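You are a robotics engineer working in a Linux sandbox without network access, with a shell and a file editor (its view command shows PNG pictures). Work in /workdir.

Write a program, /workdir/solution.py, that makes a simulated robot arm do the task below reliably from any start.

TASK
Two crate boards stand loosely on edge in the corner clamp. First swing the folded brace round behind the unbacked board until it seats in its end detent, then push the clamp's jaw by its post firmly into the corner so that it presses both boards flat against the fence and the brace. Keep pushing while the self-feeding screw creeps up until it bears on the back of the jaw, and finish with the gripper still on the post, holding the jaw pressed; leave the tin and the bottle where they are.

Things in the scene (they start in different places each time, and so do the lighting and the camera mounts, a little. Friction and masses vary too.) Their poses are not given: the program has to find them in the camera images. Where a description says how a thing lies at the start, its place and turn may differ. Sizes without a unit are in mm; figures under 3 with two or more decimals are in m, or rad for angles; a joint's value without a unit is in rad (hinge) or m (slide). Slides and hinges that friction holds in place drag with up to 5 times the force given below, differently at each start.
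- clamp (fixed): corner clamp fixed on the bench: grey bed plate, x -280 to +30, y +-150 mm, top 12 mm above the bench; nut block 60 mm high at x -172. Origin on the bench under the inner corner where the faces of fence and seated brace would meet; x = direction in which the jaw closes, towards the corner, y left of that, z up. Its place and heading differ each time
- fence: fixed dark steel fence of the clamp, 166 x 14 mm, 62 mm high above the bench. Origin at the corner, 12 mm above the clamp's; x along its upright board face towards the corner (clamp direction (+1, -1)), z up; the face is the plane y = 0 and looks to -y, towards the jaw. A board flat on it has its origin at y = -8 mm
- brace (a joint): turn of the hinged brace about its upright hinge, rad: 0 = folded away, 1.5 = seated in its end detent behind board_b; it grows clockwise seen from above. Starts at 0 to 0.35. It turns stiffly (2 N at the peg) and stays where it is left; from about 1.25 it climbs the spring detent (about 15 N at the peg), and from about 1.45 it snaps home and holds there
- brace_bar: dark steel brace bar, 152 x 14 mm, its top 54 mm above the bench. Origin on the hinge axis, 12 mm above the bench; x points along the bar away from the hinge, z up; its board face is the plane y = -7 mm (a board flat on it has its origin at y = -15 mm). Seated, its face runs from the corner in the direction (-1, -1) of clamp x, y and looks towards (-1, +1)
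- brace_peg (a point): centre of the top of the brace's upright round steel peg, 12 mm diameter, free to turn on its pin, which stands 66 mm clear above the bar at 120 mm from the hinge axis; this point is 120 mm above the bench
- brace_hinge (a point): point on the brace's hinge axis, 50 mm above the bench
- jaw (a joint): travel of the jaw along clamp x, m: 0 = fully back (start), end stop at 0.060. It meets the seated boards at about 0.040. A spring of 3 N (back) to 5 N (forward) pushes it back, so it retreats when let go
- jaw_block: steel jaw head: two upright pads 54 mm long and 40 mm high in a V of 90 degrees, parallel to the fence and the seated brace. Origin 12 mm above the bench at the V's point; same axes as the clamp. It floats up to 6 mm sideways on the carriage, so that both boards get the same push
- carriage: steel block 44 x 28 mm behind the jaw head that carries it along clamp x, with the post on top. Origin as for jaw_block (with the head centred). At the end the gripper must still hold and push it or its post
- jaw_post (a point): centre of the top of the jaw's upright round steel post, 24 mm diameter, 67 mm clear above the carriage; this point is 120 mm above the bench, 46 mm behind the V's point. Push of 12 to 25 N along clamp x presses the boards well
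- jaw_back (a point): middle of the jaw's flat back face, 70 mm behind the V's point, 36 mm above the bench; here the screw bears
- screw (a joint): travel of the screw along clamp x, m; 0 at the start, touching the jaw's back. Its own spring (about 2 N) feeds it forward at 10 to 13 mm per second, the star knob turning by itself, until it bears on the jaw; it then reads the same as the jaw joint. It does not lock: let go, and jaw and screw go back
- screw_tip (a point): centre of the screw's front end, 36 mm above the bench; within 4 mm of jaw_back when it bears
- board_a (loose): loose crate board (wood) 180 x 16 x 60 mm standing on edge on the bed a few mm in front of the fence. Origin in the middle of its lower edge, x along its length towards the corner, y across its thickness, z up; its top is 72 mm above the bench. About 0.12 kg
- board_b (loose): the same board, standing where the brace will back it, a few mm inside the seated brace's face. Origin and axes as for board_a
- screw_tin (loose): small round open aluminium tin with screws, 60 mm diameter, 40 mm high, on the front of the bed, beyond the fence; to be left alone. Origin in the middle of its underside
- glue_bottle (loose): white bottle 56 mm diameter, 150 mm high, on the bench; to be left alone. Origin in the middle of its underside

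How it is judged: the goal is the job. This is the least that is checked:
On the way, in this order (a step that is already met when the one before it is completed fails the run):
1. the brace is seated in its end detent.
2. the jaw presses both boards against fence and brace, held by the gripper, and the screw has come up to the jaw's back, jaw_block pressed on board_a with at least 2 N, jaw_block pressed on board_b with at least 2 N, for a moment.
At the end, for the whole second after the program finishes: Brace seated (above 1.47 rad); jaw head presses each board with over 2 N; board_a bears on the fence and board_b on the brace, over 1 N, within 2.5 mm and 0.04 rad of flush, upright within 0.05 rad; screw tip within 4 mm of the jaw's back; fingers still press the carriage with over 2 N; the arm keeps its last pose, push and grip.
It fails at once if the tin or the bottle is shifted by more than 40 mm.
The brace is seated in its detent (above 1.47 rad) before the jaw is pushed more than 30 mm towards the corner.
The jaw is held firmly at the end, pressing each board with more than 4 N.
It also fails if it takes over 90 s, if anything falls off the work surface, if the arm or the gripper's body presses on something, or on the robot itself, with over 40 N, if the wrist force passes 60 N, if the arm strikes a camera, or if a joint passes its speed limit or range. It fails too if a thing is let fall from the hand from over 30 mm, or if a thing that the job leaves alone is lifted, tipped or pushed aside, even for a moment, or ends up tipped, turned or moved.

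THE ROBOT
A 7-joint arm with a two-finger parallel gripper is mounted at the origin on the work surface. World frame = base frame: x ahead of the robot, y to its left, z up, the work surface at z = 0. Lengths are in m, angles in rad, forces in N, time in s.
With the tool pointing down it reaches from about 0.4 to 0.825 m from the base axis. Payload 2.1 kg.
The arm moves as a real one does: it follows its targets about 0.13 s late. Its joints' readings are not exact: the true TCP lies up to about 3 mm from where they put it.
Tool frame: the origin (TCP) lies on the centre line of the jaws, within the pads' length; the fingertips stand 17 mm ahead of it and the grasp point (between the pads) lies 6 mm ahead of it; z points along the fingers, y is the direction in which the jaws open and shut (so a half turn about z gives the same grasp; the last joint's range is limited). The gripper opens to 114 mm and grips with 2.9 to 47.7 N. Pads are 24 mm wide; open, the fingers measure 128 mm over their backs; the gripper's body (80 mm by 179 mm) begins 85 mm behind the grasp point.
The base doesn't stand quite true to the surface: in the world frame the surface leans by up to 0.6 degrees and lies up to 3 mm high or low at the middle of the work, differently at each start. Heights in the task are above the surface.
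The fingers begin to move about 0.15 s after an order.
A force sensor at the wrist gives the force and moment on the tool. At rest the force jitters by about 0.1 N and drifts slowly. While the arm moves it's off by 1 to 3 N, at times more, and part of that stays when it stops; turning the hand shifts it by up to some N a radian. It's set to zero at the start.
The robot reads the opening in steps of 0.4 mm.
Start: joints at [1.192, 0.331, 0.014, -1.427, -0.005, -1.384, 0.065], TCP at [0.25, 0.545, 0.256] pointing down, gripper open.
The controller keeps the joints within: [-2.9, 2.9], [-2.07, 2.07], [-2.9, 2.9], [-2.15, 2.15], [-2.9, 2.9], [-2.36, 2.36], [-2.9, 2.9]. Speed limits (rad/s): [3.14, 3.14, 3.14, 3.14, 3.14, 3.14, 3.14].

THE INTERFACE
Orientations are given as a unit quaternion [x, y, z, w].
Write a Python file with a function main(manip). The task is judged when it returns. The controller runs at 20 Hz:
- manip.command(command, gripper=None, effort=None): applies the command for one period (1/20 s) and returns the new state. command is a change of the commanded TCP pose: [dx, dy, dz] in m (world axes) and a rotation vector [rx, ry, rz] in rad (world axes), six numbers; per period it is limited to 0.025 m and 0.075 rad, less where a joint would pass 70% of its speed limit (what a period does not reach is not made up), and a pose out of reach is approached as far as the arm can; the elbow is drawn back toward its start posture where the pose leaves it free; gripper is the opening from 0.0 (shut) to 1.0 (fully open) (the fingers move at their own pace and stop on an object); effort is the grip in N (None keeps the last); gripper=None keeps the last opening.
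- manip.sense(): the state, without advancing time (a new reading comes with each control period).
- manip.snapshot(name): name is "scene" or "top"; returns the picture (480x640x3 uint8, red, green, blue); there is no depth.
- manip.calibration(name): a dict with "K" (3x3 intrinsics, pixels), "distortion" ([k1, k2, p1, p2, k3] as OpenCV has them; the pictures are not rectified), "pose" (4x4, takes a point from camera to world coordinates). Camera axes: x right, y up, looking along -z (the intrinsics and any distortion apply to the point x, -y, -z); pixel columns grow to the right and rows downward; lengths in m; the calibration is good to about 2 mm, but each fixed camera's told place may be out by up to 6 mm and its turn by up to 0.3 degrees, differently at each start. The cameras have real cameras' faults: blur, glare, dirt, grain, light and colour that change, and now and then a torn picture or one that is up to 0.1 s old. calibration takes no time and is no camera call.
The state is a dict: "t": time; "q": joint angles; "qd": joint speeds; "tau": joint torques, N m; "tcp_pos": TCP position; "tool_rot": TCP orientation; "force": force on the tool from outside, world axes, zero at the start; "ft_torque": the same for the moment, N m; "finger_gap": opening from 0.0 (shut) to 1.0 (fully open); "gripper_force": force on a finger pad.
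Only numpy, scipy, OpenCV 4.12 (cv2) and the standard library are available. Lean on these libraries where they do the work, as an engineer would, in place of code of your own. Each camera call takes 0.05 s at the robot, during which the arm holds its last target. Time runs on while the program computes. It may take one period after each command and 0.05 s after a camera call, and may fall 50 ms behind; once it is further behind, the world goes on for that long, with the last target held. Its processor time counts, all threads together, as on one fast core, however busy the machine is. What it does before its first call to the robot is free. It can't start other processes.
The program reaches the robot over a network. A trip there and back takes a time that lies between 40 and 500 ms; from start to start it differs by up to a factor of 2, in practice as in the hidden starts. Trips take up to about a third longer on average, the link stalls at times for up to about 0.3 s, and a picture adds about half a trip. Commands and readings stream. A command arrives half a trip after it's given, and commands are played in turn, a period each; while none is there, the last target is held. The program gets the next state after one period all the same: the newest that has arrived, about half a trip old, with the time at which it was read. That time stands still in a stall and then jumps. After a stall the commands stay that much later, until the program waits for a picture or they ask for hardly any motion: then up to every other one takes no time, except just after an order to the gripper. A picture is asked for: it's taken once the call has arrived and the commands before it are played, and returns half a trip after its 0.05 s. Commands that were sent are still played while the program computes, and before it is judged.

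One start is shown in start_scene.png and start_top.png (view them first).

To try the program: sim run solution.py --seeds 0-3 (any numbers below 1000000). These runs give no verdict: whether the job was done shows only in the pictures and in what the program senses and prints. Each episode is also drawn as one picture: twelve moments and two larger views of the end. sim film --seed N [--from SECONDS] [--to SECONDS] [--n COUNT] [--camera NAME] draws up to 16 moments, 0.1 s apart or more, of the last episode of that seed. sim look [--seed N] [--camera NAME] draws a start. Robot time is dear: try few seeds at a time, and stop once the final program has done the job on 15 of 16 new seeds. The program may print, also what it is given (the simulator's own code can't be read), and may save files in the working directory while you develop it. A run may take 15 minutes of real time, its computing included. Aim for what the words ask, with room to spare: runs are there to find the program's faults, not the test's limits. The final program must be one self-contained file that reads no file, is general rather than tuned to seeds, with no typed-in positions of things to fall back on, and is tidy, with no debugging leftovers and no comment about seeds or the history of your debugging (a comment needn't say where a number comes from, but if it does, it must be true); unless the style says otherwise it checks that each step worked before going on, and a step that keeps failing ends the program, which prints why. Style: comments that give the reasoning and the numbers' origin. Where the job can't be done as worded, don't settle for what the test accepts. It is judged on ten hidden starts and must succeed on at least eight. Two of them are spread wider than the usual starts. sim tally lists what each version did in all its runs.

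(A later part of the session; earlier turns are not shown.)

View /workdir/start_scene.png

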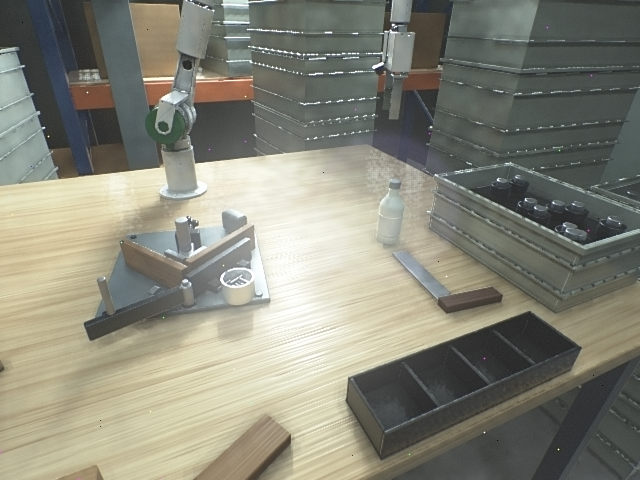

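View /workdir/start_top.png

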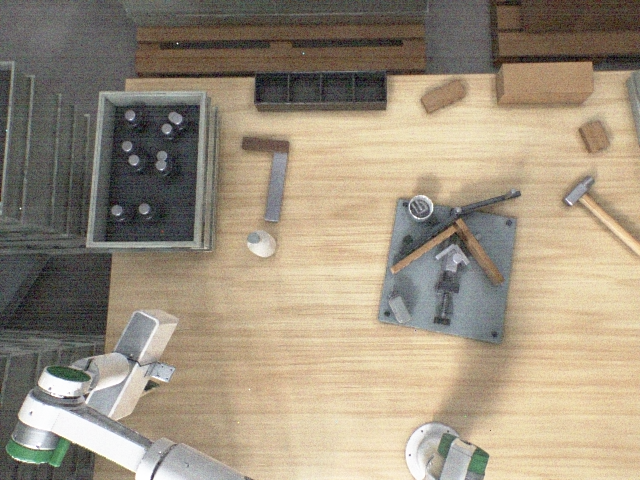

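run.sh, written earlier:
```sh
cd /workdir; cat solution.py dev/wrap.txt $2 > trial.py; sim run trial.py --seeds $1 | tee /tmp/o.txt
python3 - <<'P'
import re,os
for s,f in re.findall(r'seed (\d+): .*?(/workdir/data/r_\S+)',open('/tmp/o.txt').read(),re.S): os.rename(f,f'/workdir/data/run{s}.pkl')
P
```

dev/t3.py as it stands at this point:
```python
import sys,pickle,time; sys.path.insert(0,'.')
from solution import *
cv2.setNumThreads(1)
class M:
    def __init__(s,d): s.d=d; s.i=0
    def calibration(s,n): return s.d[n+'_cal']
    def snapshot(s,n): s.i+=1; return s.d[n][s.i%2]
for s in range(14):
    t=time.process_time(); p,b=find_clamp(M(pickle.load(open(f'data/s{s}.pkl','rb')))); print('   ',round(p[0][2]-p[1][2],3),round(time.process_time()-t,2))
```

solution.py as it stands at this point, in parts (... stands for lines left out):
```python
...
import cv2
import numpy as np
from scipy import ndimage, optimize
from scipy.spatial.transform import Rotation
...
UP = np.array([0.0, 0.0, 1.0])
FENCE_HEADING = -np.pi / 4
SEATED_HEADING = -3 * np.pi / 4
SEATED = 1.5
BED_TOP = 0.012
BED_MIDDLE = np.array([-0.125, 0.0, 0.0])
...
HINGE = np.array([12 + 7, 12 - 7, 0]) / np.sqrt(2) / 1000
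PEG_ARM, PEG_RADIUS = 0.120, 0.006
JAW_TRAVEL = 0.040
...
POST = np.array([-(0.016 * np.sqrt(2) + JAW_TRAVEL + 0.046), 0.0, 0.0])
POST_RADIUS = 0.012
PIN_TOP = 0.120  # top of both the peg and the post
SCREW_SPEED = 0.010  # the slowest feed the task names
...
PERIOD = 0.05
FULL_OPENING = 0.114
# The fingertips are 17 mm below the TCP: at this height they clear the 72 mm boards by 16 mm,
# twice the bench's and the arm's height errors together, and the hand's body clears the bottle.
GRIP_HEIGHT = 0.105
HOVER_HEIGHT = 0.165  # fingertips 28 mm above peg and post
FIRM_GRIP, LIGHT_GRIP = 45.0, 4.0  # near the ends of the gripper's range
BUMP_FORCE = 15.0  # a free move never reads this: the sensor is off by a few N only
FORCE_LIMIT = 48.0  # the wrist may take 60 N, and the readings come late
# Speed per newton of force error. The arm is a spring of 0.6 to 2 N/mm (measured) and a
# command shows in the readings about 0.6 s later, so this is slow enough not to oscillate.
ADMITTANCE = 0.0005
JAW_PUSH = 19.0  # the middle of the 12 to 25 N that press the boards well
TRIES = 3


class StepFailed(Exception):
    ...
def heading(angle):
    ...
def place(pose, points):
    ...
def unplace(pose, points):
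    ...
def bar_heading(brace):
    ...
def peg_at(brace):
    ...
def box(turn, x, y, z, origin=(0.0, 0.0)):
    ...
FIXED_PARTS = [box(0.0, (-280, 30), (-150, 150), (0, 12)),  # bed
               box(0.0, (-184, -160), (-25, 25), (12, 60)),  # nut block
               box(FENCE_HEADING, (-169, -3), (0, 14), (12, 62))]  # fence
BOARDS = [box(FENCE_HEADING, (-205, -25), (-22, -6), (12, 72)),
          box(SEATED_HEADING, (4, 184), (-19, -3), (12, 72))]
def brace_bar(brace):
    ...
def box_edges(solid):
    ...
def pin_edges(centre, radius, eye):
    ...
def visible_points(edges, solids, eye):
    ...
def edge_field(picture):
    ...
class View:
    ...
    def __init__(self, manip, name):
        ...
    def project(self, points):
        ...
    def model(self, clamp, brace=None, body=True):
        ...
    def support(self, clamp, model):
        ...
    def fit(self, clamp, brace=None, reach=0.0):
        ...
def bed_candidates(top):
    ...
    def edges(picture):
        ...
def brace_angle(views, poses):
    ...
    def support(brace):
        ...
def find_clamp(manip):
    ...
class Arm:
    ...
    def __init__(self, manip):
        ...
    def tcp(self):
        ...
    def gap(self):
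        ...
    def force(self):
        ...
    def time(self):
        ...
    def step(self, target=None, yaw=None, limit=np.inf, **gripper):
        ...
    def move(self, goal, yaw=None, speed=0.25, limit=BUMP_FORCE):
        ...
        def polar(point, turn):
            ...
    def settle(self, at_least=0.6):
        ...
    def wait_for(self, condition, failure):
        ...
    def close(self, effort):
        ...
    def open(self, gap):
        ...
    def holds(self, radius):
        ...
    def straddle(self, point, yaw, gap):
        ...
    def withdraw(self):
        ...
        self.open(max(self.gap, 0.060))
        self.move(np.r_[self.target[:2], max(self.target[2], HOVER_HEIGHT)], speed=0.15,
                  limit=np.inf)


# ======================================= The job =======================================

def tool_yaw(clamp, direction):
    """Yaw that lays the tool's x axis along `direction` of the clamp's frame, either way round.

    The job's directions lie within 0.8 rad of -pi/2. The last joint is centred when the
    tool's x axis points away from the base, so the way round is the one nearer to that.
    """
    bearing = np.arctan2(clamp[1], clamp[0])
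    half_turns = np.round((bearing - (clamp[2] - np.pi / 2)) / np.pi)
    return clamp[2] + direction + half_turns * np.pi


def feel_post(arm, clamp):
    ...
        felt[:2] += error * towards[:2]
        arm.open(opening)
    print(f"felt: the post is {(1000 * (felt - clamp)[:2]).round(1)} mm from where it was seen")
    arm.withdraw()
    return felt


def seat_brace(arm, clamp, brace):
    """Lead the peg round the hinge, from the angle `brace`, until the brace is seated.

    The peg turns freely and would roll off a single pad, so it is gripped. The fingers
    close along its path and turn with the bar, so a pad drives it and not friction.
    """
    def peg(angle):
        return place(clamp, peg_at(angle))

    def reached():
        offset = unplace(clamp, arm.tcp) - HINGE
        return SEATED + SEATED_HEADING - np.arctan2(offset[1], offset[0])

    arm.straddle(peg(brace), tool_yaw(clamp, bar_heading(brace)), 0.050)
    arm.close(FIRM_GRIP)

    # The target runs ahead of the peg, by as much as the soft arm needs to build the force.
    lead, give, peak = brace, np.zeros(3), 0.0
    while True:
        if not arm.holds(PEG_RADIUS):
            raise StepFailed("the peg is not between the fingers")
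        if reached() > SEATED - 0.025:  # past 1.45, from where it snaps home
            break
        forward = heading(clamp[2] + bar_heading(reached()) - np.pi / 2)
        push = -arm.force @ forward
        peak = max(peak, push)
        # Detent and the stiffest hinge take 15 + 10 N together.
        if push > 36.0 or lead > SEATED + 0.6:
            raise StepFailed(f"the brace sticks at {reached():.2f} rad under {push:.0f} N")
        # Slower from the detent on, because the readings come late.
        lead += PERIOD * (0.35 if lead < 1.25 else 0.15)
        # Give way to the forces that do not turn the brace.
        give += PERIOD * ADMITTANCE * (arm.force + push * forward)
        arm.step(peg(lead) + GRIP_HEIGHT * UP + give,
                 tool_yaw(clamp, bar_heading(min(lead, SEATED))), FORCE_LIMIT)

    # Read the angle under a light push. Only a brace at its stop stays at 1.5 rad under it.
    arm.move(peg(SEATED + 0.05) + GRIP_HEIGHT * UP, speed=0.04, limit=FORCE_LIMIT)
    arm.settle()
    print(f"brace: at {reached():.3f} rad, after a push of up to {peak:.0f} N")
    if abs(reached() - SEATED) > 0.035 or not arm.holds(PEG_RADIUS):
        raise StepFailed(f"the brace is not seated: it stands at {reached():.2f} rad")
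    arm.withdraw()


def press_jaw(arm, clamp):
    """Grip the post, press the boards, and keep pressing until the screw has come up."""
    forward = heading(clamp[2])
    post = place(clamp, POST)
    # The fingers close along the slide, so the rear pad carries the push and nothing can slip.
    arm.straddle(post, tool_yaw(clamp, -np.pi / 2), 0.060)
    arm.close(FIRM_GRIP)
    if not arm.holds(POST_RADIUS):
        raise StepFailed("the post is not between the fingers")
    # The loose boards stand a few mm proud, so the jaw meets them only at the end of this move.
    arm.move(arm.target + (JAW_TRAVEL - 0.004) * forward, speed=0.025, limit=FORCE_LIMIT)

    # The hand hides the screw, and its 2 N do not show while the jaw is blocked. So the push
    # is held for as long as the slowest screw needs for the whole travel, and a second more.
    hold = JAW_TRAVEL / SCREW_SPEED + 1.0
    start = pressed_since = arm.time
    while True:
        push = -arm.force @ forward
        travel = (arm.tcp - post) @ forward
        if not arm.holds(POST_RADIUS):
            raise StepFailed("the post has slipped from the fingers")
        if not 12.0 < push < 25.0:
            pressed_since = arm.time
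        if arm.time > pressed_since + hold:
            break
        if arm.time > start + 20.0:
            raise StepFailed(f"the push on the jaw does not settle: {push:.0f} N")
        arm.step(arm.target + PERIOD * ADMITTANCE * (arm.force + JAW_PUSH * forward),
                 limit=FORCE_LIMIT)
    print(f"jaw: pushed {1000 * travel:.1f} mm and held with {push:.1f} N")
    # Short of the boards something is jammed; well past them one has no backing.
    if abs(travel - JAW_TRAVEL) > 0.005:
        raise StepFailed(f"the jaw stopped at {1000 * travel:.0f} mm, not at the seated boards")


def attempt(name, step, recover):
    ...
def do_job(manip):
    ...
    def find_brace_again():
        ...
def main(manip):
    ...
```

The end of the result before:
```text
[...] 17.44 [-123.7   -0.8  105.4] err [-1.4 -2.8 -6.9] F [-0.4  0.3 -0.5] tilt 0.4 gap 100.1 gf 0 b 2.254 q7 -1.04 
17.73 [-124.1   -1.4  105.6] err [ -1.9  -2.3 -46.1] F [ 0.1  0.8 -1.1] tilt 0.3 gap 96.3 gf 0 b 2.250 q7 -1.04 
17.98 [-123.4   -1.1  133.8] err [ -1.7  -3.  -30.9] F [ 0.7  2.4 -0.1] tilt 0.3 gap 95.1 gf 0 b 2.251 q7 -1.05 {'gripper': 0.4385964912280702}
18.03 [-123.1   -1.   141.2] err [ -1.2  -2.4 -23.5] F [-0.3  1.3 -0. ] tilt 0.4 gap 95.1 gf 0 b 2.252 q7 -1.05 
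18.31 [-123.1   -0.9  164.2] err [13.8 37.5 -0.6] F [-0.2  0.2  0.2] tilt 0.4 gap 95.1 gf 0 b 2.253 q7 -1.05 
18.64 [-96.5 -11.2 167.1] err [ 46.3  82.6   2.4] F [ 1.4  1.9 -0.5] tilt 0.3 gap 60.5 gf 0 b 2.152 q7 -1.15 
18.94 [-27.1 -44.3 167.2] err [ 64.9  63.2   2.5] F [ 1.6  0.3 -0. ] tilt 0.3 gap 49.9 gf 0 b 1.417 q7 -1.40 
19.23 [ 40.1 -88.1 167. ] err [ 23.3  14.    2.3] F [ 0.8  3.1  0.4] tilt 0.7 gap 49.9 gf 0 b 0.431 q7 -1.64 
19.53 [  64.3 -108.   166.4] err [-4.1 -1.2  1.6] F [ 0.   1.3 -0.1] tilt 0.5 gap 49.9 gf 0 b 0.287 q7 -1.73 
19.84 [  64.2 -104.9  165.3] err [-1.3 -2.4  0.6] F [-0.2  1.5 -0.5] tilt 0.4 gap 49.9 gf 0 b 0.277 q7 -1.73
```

```bash
cd /workdir; sed -i 's/lead > SEATED + 0.6/lead > SEATED + 0.75/' solution.py; bash dev/run.sh 1,3,5,12
cat > dev/end.py <<'E'
import sys,pickle; sys.path.insert(0,'.')
import solution as S
from solution import *
import io,contextlib
class M:
    def __init__(s,d,p): s.d=d; s.p=p; s.i=0
    def calibration(s,n): return s.d['cal'][n]
    def snapshot(s,n): s.i+=1; l=[p for k,p in s.p if k==n]; return l[s.i%len(l)]
B0=S.BOARDS; rows=[]
for s in sys.argv[1:]:
    d=pickle.load(open(f'data/run{s}.pkl','rb')); S.BOARDS=B0
    with contextlib.redirect_stdout(io.StringIO()): poses,b=find_clamp(M(d,d['pics'][:6]))
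    vs=[View(M(d,d['pics'][-3:]),n) for n in('top','scene')]
    S.BOARDS=[box(FENCE_HEADING,(-200,-20),(-16,0),(12,72)),box(SEATED_HEADING,(2,182),(-16,0),(12,72))]
    print(s,'brace by scene camera',round(brace_angle(vs[1:],poses[1:]),3), 'q7 max',max(abs(l[1]['q'][6]) for l in d['log']).round(2),'q4',min(l[1]['q'][3] for l in d['log']).round(2),max(l[1]['q'][3] for l in d['log']).round(2))
    row=[]
    for v,c in zip(vs,poses):
        P=v.model(c,SEATED)[0]; P=P[P[:,2]>.07]; P=P[P[:,2]<.073]
        uv=v.project(place(c,P)); m=v.project(place(c,np.array([[-.1,0,.04]])))[0].astype(int)-[90,70]; m=np.maximum(m,0)
        im=v.picture[m[1]:m[1]+140,m[0]:m[0]+180,::-1]; lo,hi=np.percentile(im,[1,99])
        o=cv2.resize(np.uint8(np.clip((im-lo)/(hi-lo),0,1)**.8*255),None,fx=5,fy=5,interpolation=cv2.INTER_CUBIC)
        for p in (uv-m+.5)*5-.5: cv2.circle(o,tuple(np.int32(p.round())),1,(0,0,255),-1)
        for x,col in((-.255,(255,0,0)),(-.215,(0,255,0))):
            p=(v.project(place(c,np.array([[x,0,.036]])))[0]-m+.5)*5; cv2.circle(o,tuple(np.int32(p)),4,col,-1)
        cv2.putText(o,s,(10,30),0,1,(0,255,255),2); row.append(o)
    rows.append(np.hstack(row))
for i in range(0,len(rows),2): cv2.imwrite(f'/tmp/e{i//2}.png',np.vstack(rows[i:i+2]))
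E
python3 dev/end.py 1 3 5 12 0
```

View /tmp/e0.png

View /tmp/e1.png

```text
seed 1: ran (47.82 s, 0.56 s of it while the program computed)
  peaks (forces smoothed over 0.04 s; joint_speed as a share of its limit): {'wrist_N': 18.81, 'joint_speed': 0.41}
  printed:
    seen: clamp at [0.574 0.185 0.269], brace at 0.10 rad, cameras 16 mm apart, support [0.42 0.39]
    felt: the post is [-0.6 -1.8] mm from where it was seen
    brace: at 1.503 rad, after a push of up to 16 N
    jaw: pushed 40.4 mm and held with 18.7 N
    done after 45 s
    /workdir/data/r_1799217430710_8713.pkl
seed 3: ran (50.1 s, 0.55 s of it while the program computed)
  peaks (forces smoothed over 0.04 s; joint_speed as a share of its limit): {'wrist_N': 20.36, 'joint_speed': 0.39}
  printed:
    seen: clamp at [ 0.601 -0.111  0.216], brace at 0.31 rad, cameras 10 mm apart, support [0.35 0.37]
    felt: the post is [-1.   3.3] mm from where it was seen
    brace: at 1.505 rad, after a push of up to 20 N
    jaw: pushed 40.5 mm and held with 18.1 N
    done after 47 s
    /workdir/data/r_1799217438433_8715.pkl
seed 5: ran (51.63 s, 0.55 s of it while the program computed)
  peaks (forces smoothed over 0.04 s; joint_speed as a share of its limit): {'wrist_N': 19.68, 'joint_speed': 0.41}
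  printed:
    seen: clamp at [ 0.541  0.16  -0.129], brace at -0.01 rad, cameras 4 mm apart, support [0.42 0.36]
    felt: the post is [0.3 4.2] mm from where it was seen
    brace: at 1.503 rad, after a push of up to 20 N
    jaw: pushed 40.5 mm and held with 18.8 N
    done after 48 s
    /workdir/data/r_1799217436810_8714.pkl
seed 12: ran (50.09 s, 0.57 s of it while the program computed)
  peaks (forces smoothed over 0.04 s; joint_speed as a share of its limit): {'wrist_N': 18.71, 'joint_speed': 0.39}
  printed:
    seen: clamp at [0.634 0.024 0.163], brace at 0.30 rad, cameras 7 mm apart, support [0.41 0.32]
    felt: the post is [-0.8 -1.5] mm from where it was seen
    brace: at 1.501 rad, after a push of up to 18 N
    jaw: pushed 40.4 mm and held with 18.6 N
    done after 47 s
    /workdir/data/r_1799217434402_8716.pkl
seed 1 drawn, picture: /workdir/pics/film_20_1.png
seed 3 drawn, picture: /workdir/pics/film_20_3.png
seed 5 drawn, picture: /workdir/pics/film_20_5.png
seed 12 drawn, picture: /workdir/pics/film_20_12.png
4 run
1 brace by scene camera 1.515 q7 max 2.21 q4 -1.94 -1.31
3 brace by scene camera 1.505 q7 max 1.84 q4 -1.86 -1.22
5 brace by scene camera 1.525 q7 max 2.0 q4 -1.99 -1.43
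12 brace by scene camera 1.51 q7 max 2.12 q4 -1.83 -1.2
0 brace by scene camera 1.505 q7 max 1.74 q4 -1.8 -1.3
```

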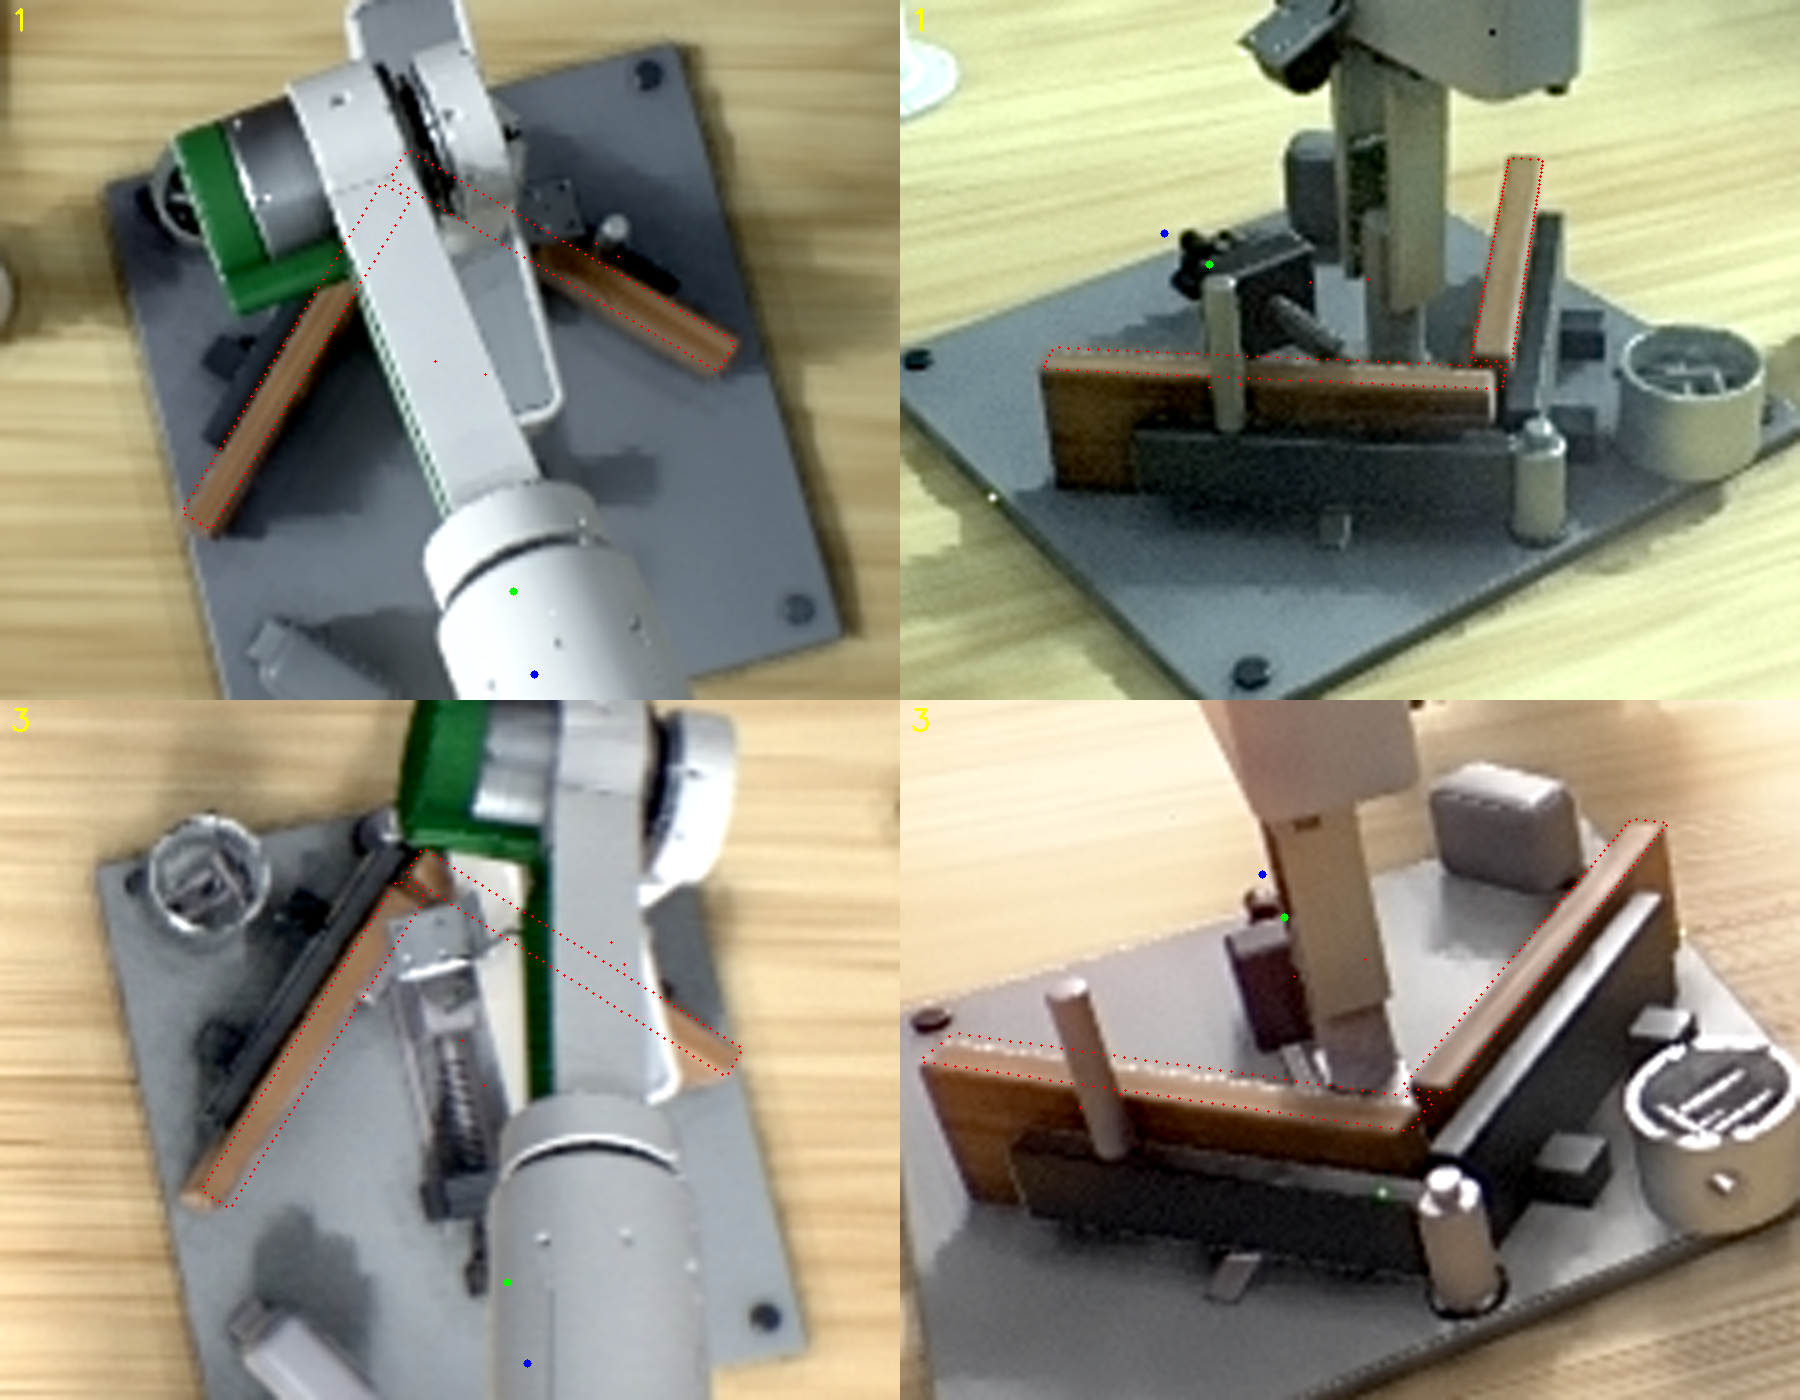

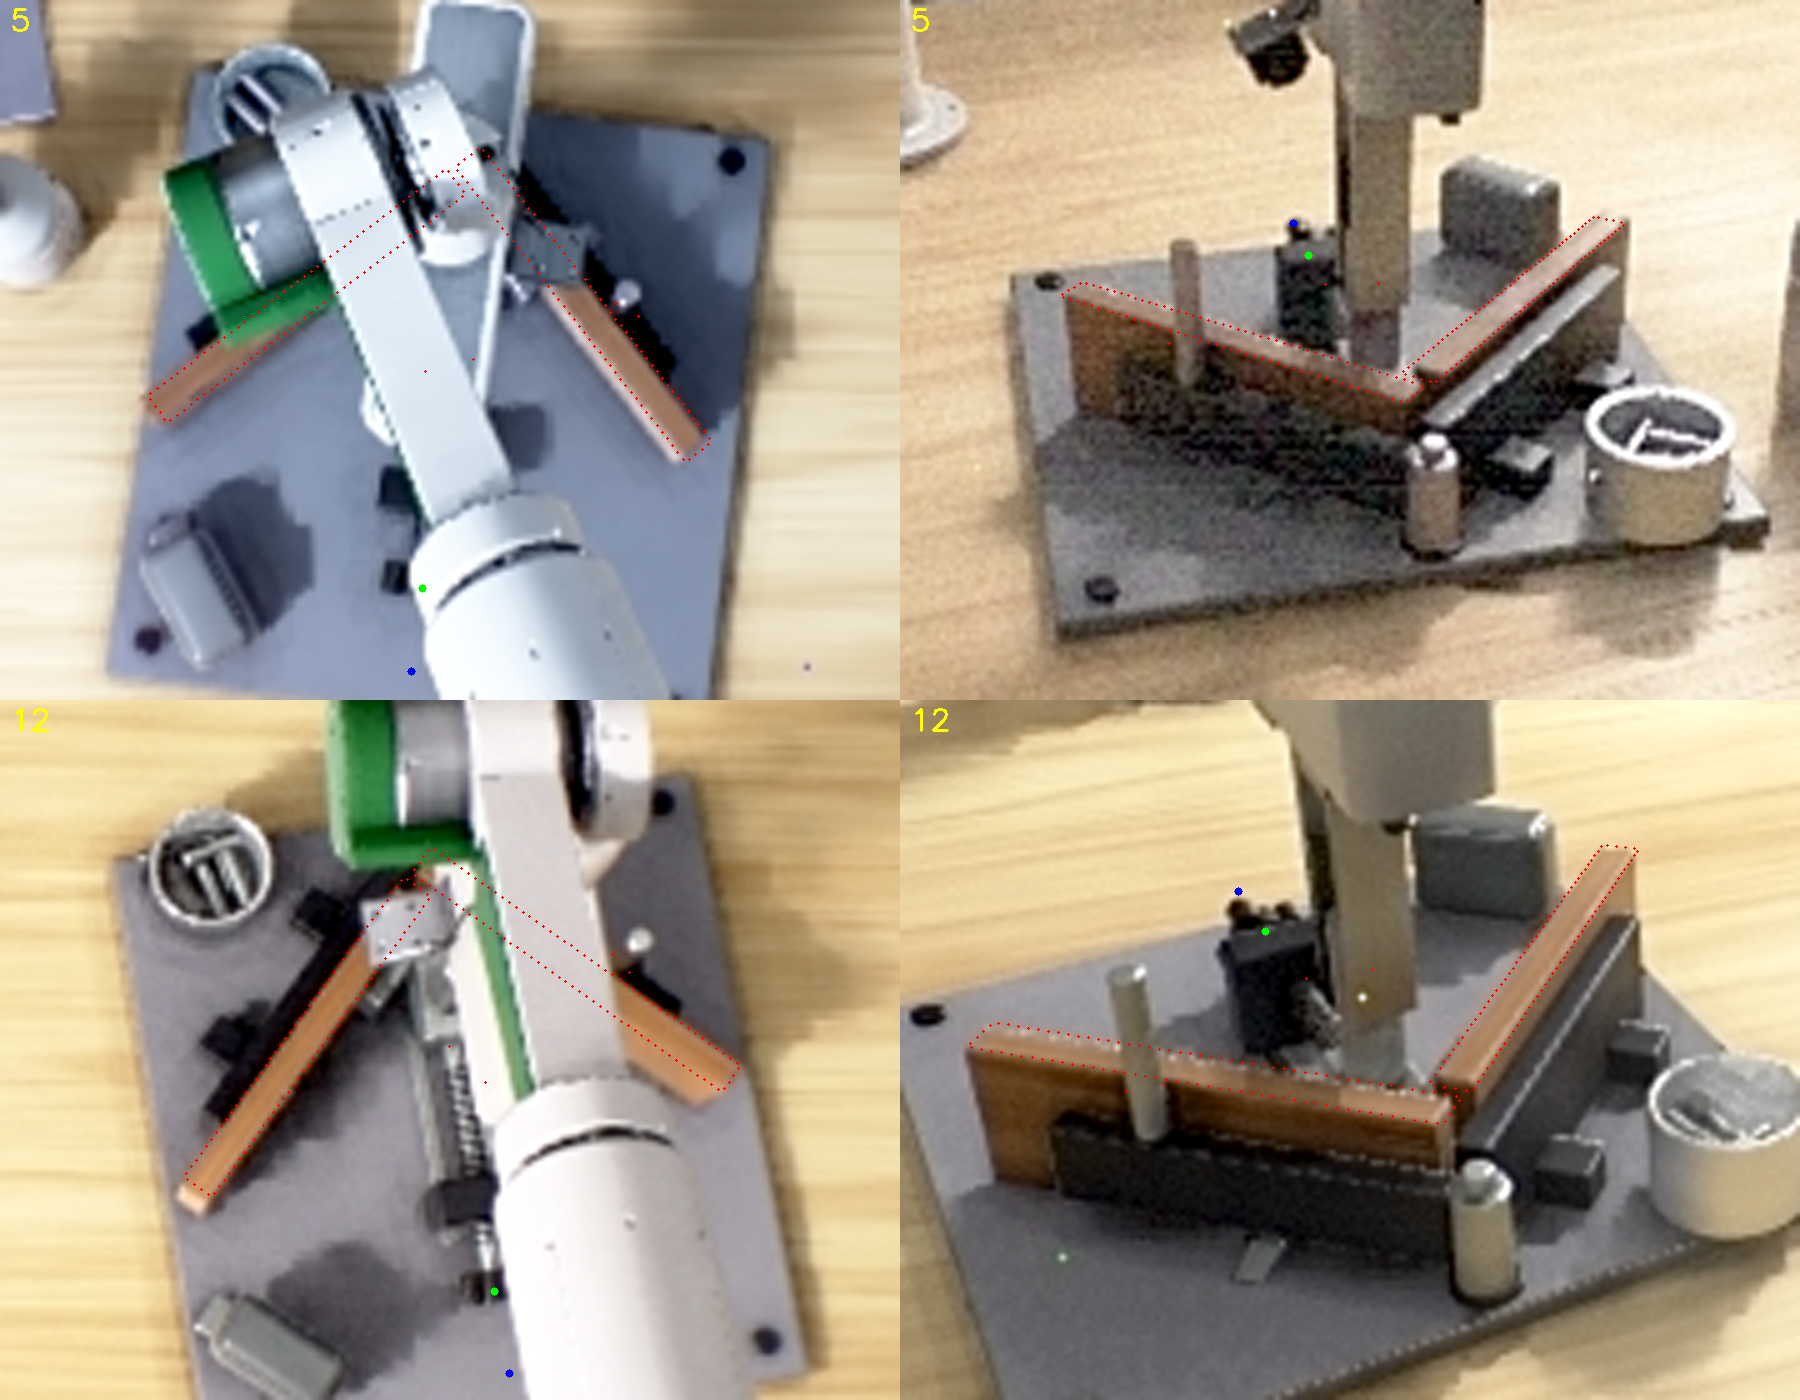

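```bash
cd /workdir; python3 - <<'E'
s=open('solution.py').read()
a=s.index("def tool_yaw"); b=s.index("def seat_brace")
s=s[:a]+'''def tool_yaw(clamp, direction, middle=-np.pi / 2):
    """Yaw that lays the tool's x axis along `direction` of the clamp's frame, either way round.

    The last joint is centred when that axis points away from the base, so the way round is
    the one nearer to this at the direction `middle`. The default is the middle of the
    brace's swing, which then runs through without a flip and clear of the joint's limits.
    """
    bearing = np.arctan2(clamp[1], clamp[0])
    half_turns = np.round((bearing - clamp[2] - middle) / np.pi)
    return clamp[2] + direction + half_turns * np.pi


def feel_post(arm, clamp):
    """The clamp's pose with its place corrected by touching the post.

    The hand stands 12 mm to one side, more than the cameras' usual error, so it is known
    which pad meets the post. The pads push across the slide and against the jaw's rear
    stop: neither moves the jaw.
    """
    opening, aside = 0.100, 0.012
    across, along = heading(clamp[2] - np.pi / 2), heading(clamp[2])
    seen = place(clamp, POST)

    def pinch(towards):
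        """How far the post, which lies `towards` of the hand, is from where it was seen."""
        arm.close(LIGHT_GRIP)
        error = (arm.tcp - seen) @ towards + arm.gap / 2 - POST_RADIUS
        if arm.gap < 2 * POST_RADIUS - 0.003 or abs(error) > 0.016:
            raise StepFailed("the post is not where the cameras show it")
        arm.open(opening)
        return error * towards

    arm.straddle(seen - aside * across, tool_yaw(clamp, 0.0, middle=0.0), opening)
    shift = pinch(across)
    arm.move(seen + shift - aside * along + GRIP_HEIGHT * UP, tool_yaw(clamp, -np.pi / 2))
    arm.settle()
    shift += pinch(along)
    print(f"felt: the post is {(1000 * shift[:2]).round(1)} mm from where it was seen")
    arm.withdraw()
    return clamp + [shift[0], shift[1], 0.0]


'''+s[b:]
s=s.replace("""    # The hand hides the screw, and its 2 N do not show while the jaw is blocked. So the push
    # is held for as long as the slowest screw needs for the whole travel, and a second more.""","""    # The arm often hides the screw, and its 2 N do not show while the jaw is blocked. So the
    # push is held for as long as the slowest screw needs for the whole travel, and 1 s more.""")
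s=s.replace("""# Speed per newton of force error. The arm is a spring of 0.6 to 2 N/mm (measured) and a
# command shows in the readings about 0.6 s later, so this is slow enough not to oscillate.""","""# Speed per newton of force error. The arm is a spring of about 0.5 to 2 N/mm and a command
# shows in the readings about 0.6 s later (both measured): slow enough not to oscillate.""")
s=s.replace("""        # Detent and the stiffest hinge take 15 + 10 N together.
""","""        # Detent and the stiffest hinge take 15 + 10 N together, about 0.45 rad of lead.
""")
s=s.replace("""    # Read the angle under a light push. Only a brace at its stop stays at 1.5 rad under it.
""","""    # Read the angle under a light push: the soft arm yields to the brace, not the reverse.
""")
s=s.replace("""    # The loose boards stand a few mm proud, so the jaw meets them only at the end of this move.
""","""    # Most of the way only the jaw's spring resists; force control takes over for the last 4 mm.
""")
open('solution.py','w').write(s)
E
cat > dev/fault.txt <<'E'

_fc=find_clamp
def find_clamp(m):
    p,b=_fc(m); return [q+[.006,-.006,0] for q in p],b+0.45
E
bash dev/run.sh 7 dev/fault.txt
for s in $(seq 100 147); do p=$(sim look --seed $s --camera top | awk '{print $2}'); mv $p data/look_top_$s.png; done
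cat > dev/t4.py <<'E'
import sys,pickle; sys.path.insert(0,'.')
from solution import *
from scipy.spatial.transform import Rotation as R
cs=[pickle.load(open(f'data/s{s}.pkl','rb'))['top_cal'] for s in range(14)]
cal=dict(cs[0]); T=np.eye(4); T[:3,:3]=R.from_matrix([c['pose'][:3,:3] for c in cs]).mean().as_matrix(); T[:3,3]=np.mean([c['pose'][:3,3] for c in cs],0); cal['pose']=T
class M:
    def __init__(s,im): s.im=im
    def calibration(s,n): return cal
    def snapshot(s,n): return s.im
tiles=[]
for s in range(100,148):
    im=cv2.imread(f'data/look_top_{s}.png'); v=View(M(im[...,::-1]),'top')
    f=sorted((v.fit(p,reach=.008) for p in bed_candidates(v)),key=lambda f:-f[1]); c=f[0][0]; b=brace_angle([v],[c])
    print(s,c.round(2),round(b,2),round(f[0][1],2),round(f[1][1],2),end=' | ' if s%2==0 else '\n')
    uv=v.project(place(c,v.model(c,b)[0]))[::3]
    for p in uv: im[int(p[1]+.5),int(p[0]+.5)]=(0,0,255)
    m=np.maximum(uv.mean(0).astype(int)-120,0); t=np.zeros((240,240,3),'u1'); x=im[m[1]:m[1]+240,m[0]:m[0]+240]; t[:x.shape[0],:x.shape[1]]=x; tiles.append(t)
cv2.imwrite('/tmp/m.png',np.vstack([np.hstack(tiles[i*8:i*8+8]) for i in range(6)]))
E
python3 dev/t4.py
```

View /tmp/m.png

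```text
seed 7: ran (61.62 s, 0.62 s of it while the program computed)
  peaks (forces smoothed over 0.04 s; joint_speed as a share of its limit): {'wrist_N': 19.13, 'joint_speed': 0.39}
  printed:
    seen: clamp at [ 0.606  0.168 -0.165], brace at 0.08 rad, cameras 5 mm apart, support [0.42 0.38]
    felt: the post is [-2.6  6.6] mm from where it was seen
    seating the brace, try 1: the peg is not between the fingers
    brace: at 1.502 rad, after a push of up to 20 N
    jaw: pushed 40.5 mm and held with 18.6 N
    done after 59 s
    /workdir/data/r_1799217560304_12144.pkl
seed 7 drawn, picture: /workdir/pics/film_21_7.png
1 run
100 [ 0.59 -0.06  0.19] 0.18 0.38 0.32 | 101 [0.62 0.13 0.03] 0.08 0.39 0.25
102 [ 0.56  0.17 -0.13] 1.5 0.38 0.26 | 103 [0.62 0.01 0.23] 0.26 0.33 0.24
104 [ 0.56  0.09 -0.26] 0.1 0.4 0.25 | 105 [0.6  0.22 0.03] 0.1 0.44 0.24
106 [ 0.62  0.03 -0.04] 0.29 0.38 0.23 | 107 [ 0.58 -0.12 -0.04] 0.14 0.35 0.24
108 [ 0.63 -0.05 -0.07] 0.06 0.4 0.28 | 109 [ 0.57  0.07 -0.08] 0.18 0.39 0.22
110 [ 0.59  0.15 -0.21] 0.08 0.44 0.23 | 111 [ 0.57 -0.01  0.2 ] 0.02 0.43 0.28
112 [ 0.61  0.1  -0.25] 0.01 0.32 0.24 | 113 [ 0.58 -0.12  0.06] 0.13 0.39 0.29
114 [0.55 0.03 0.08] 0.1 0.36 0.22 | 115 [0.55 0.01 0.21] -0.03 0.39 0.26
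116 [0.6  0.11 0.28] 0.15 0.39 0.21 | 117 [ 0.54 -0.08 -0.08] 0.14 0.4 0.26
118 [ 0.59 -0.01  0.02] 0.1 0.36 0.24 | 119 [ 0.53  0.09 -0.19] 0.25 0.42 0.24
120 [0.62 0.01 0.11] 0.19 0.34 0.24 | 121 [ 0.58 -0.08  0.06] 0.18 0.42 0.31
122 [ 0.66  0.05 -0.17] 0.26 0.38 0.24 | 123 [ 0.55 -0.15 -0.18] 0.08 0.37 0.28
124 [0.6  0.16 0.15] 0.19 0.41 0.23 | 125 [ 0.56 -0.01 -0.22] 0.0 0.41 0.23
126 [0.63 0.09 0.  ] 0.05 0.39 0.22 | 127 [ 0.56 -0.1   0.26] 0.08 0.37 0.26
128 [ 0.61 -0.04 -0.3 ] 0.22 0.42 0.26 | 129 [ 0.57 -0.09  0.22] 0.25 0.36 0.25
130 [ 0.52 -0.13 -0.08] 0.22 0.36 0.29 | 131 [ 0.6   0.02 -0.19] 0.01 0.39 0.23
132 [0.6  0.04 0.27] 0.29 0.4 0.25 | 133 [ 0.59 -0.05  0.12] 0.11 0.36 0.29
134 [0.58 0.04 0.17] 0.06 0.33 0.2 | 135 [ 0.54 -0.14  0.32] 0.1 0.35 0.24
136 [0.59 0.05 0.26] 0.02 0.41 0.26 | 137 [ 0.59 -0.02  0.19] 0.21 0.44 0.29
138 [ 0.62 -0.   -0.02] 0.27 0.39 0.27 | 139 [ 0.55 -0.06 -0.15] 0.11 0.4 0.26
140 [ 0.55  0.17 -0.19] 0.18 0.43 0.26 | 141 [ 0.58 -0.03 -0.21] 0.08 0.39 0.26
142 [ 0.59 -0.04 -0.14] 0.15 0.38 0.29 | 143 [0.6  0.16 0.1 ] 0.22 0.4 0.22
144 [ 0.62  0.02 -0.22] 0.11 0.45 0.25 | 145 [ 0.42 -0.38 -0.09] 0.46 0.16 0.16
Traceback (most recent call last):
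  File "/workdir/dev/t4.py", line 16, in <module>
    for p in uv: im[int(p[1]+.5),int(p[0]+.5)]=(0,0,255)
                 ~~^^^^^^^^^^^^^^^^^^^^^^^^^^^
IndexError: index 645 is out of bounds for axis 1 with size 640
```

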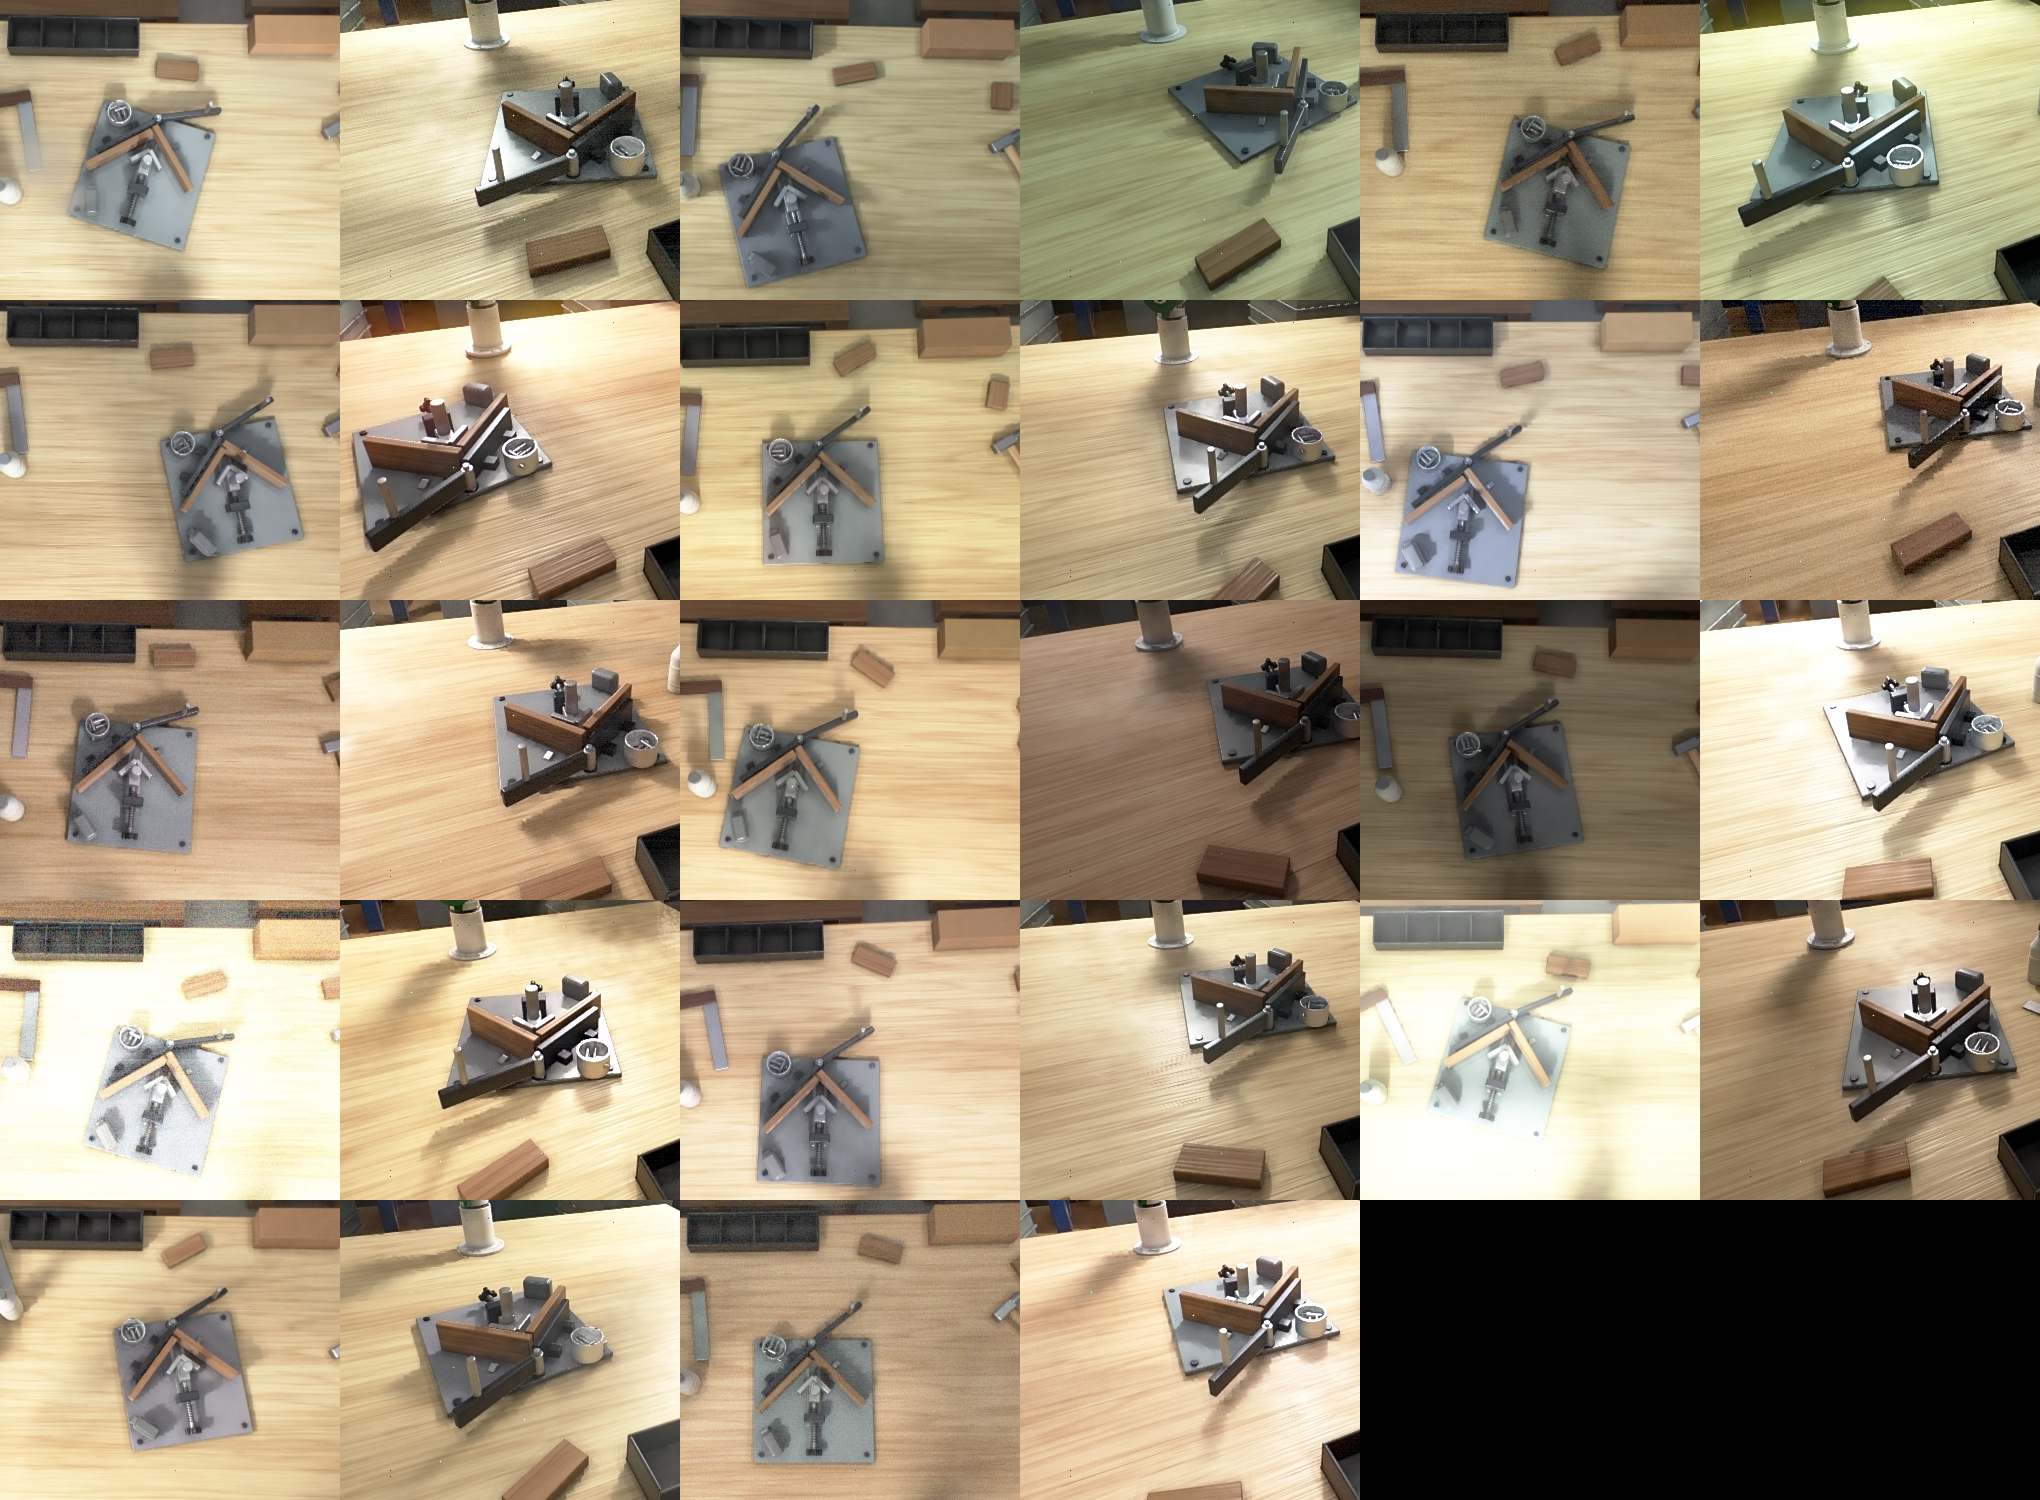

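```bash
cd /workdir; p=$(sim look --seed 145 --camera scene | awk '{print $2}'); python3 -c "
import cv2,numpy as np
cv2.imwrite('/tmp/a.png',cv2.resize(np.hstack([cv2.imread('data/look_top_145.png'),cv2.imread('$p')]),None,fx=1.5,fy=1.5))"
```

View /tmp/a.png

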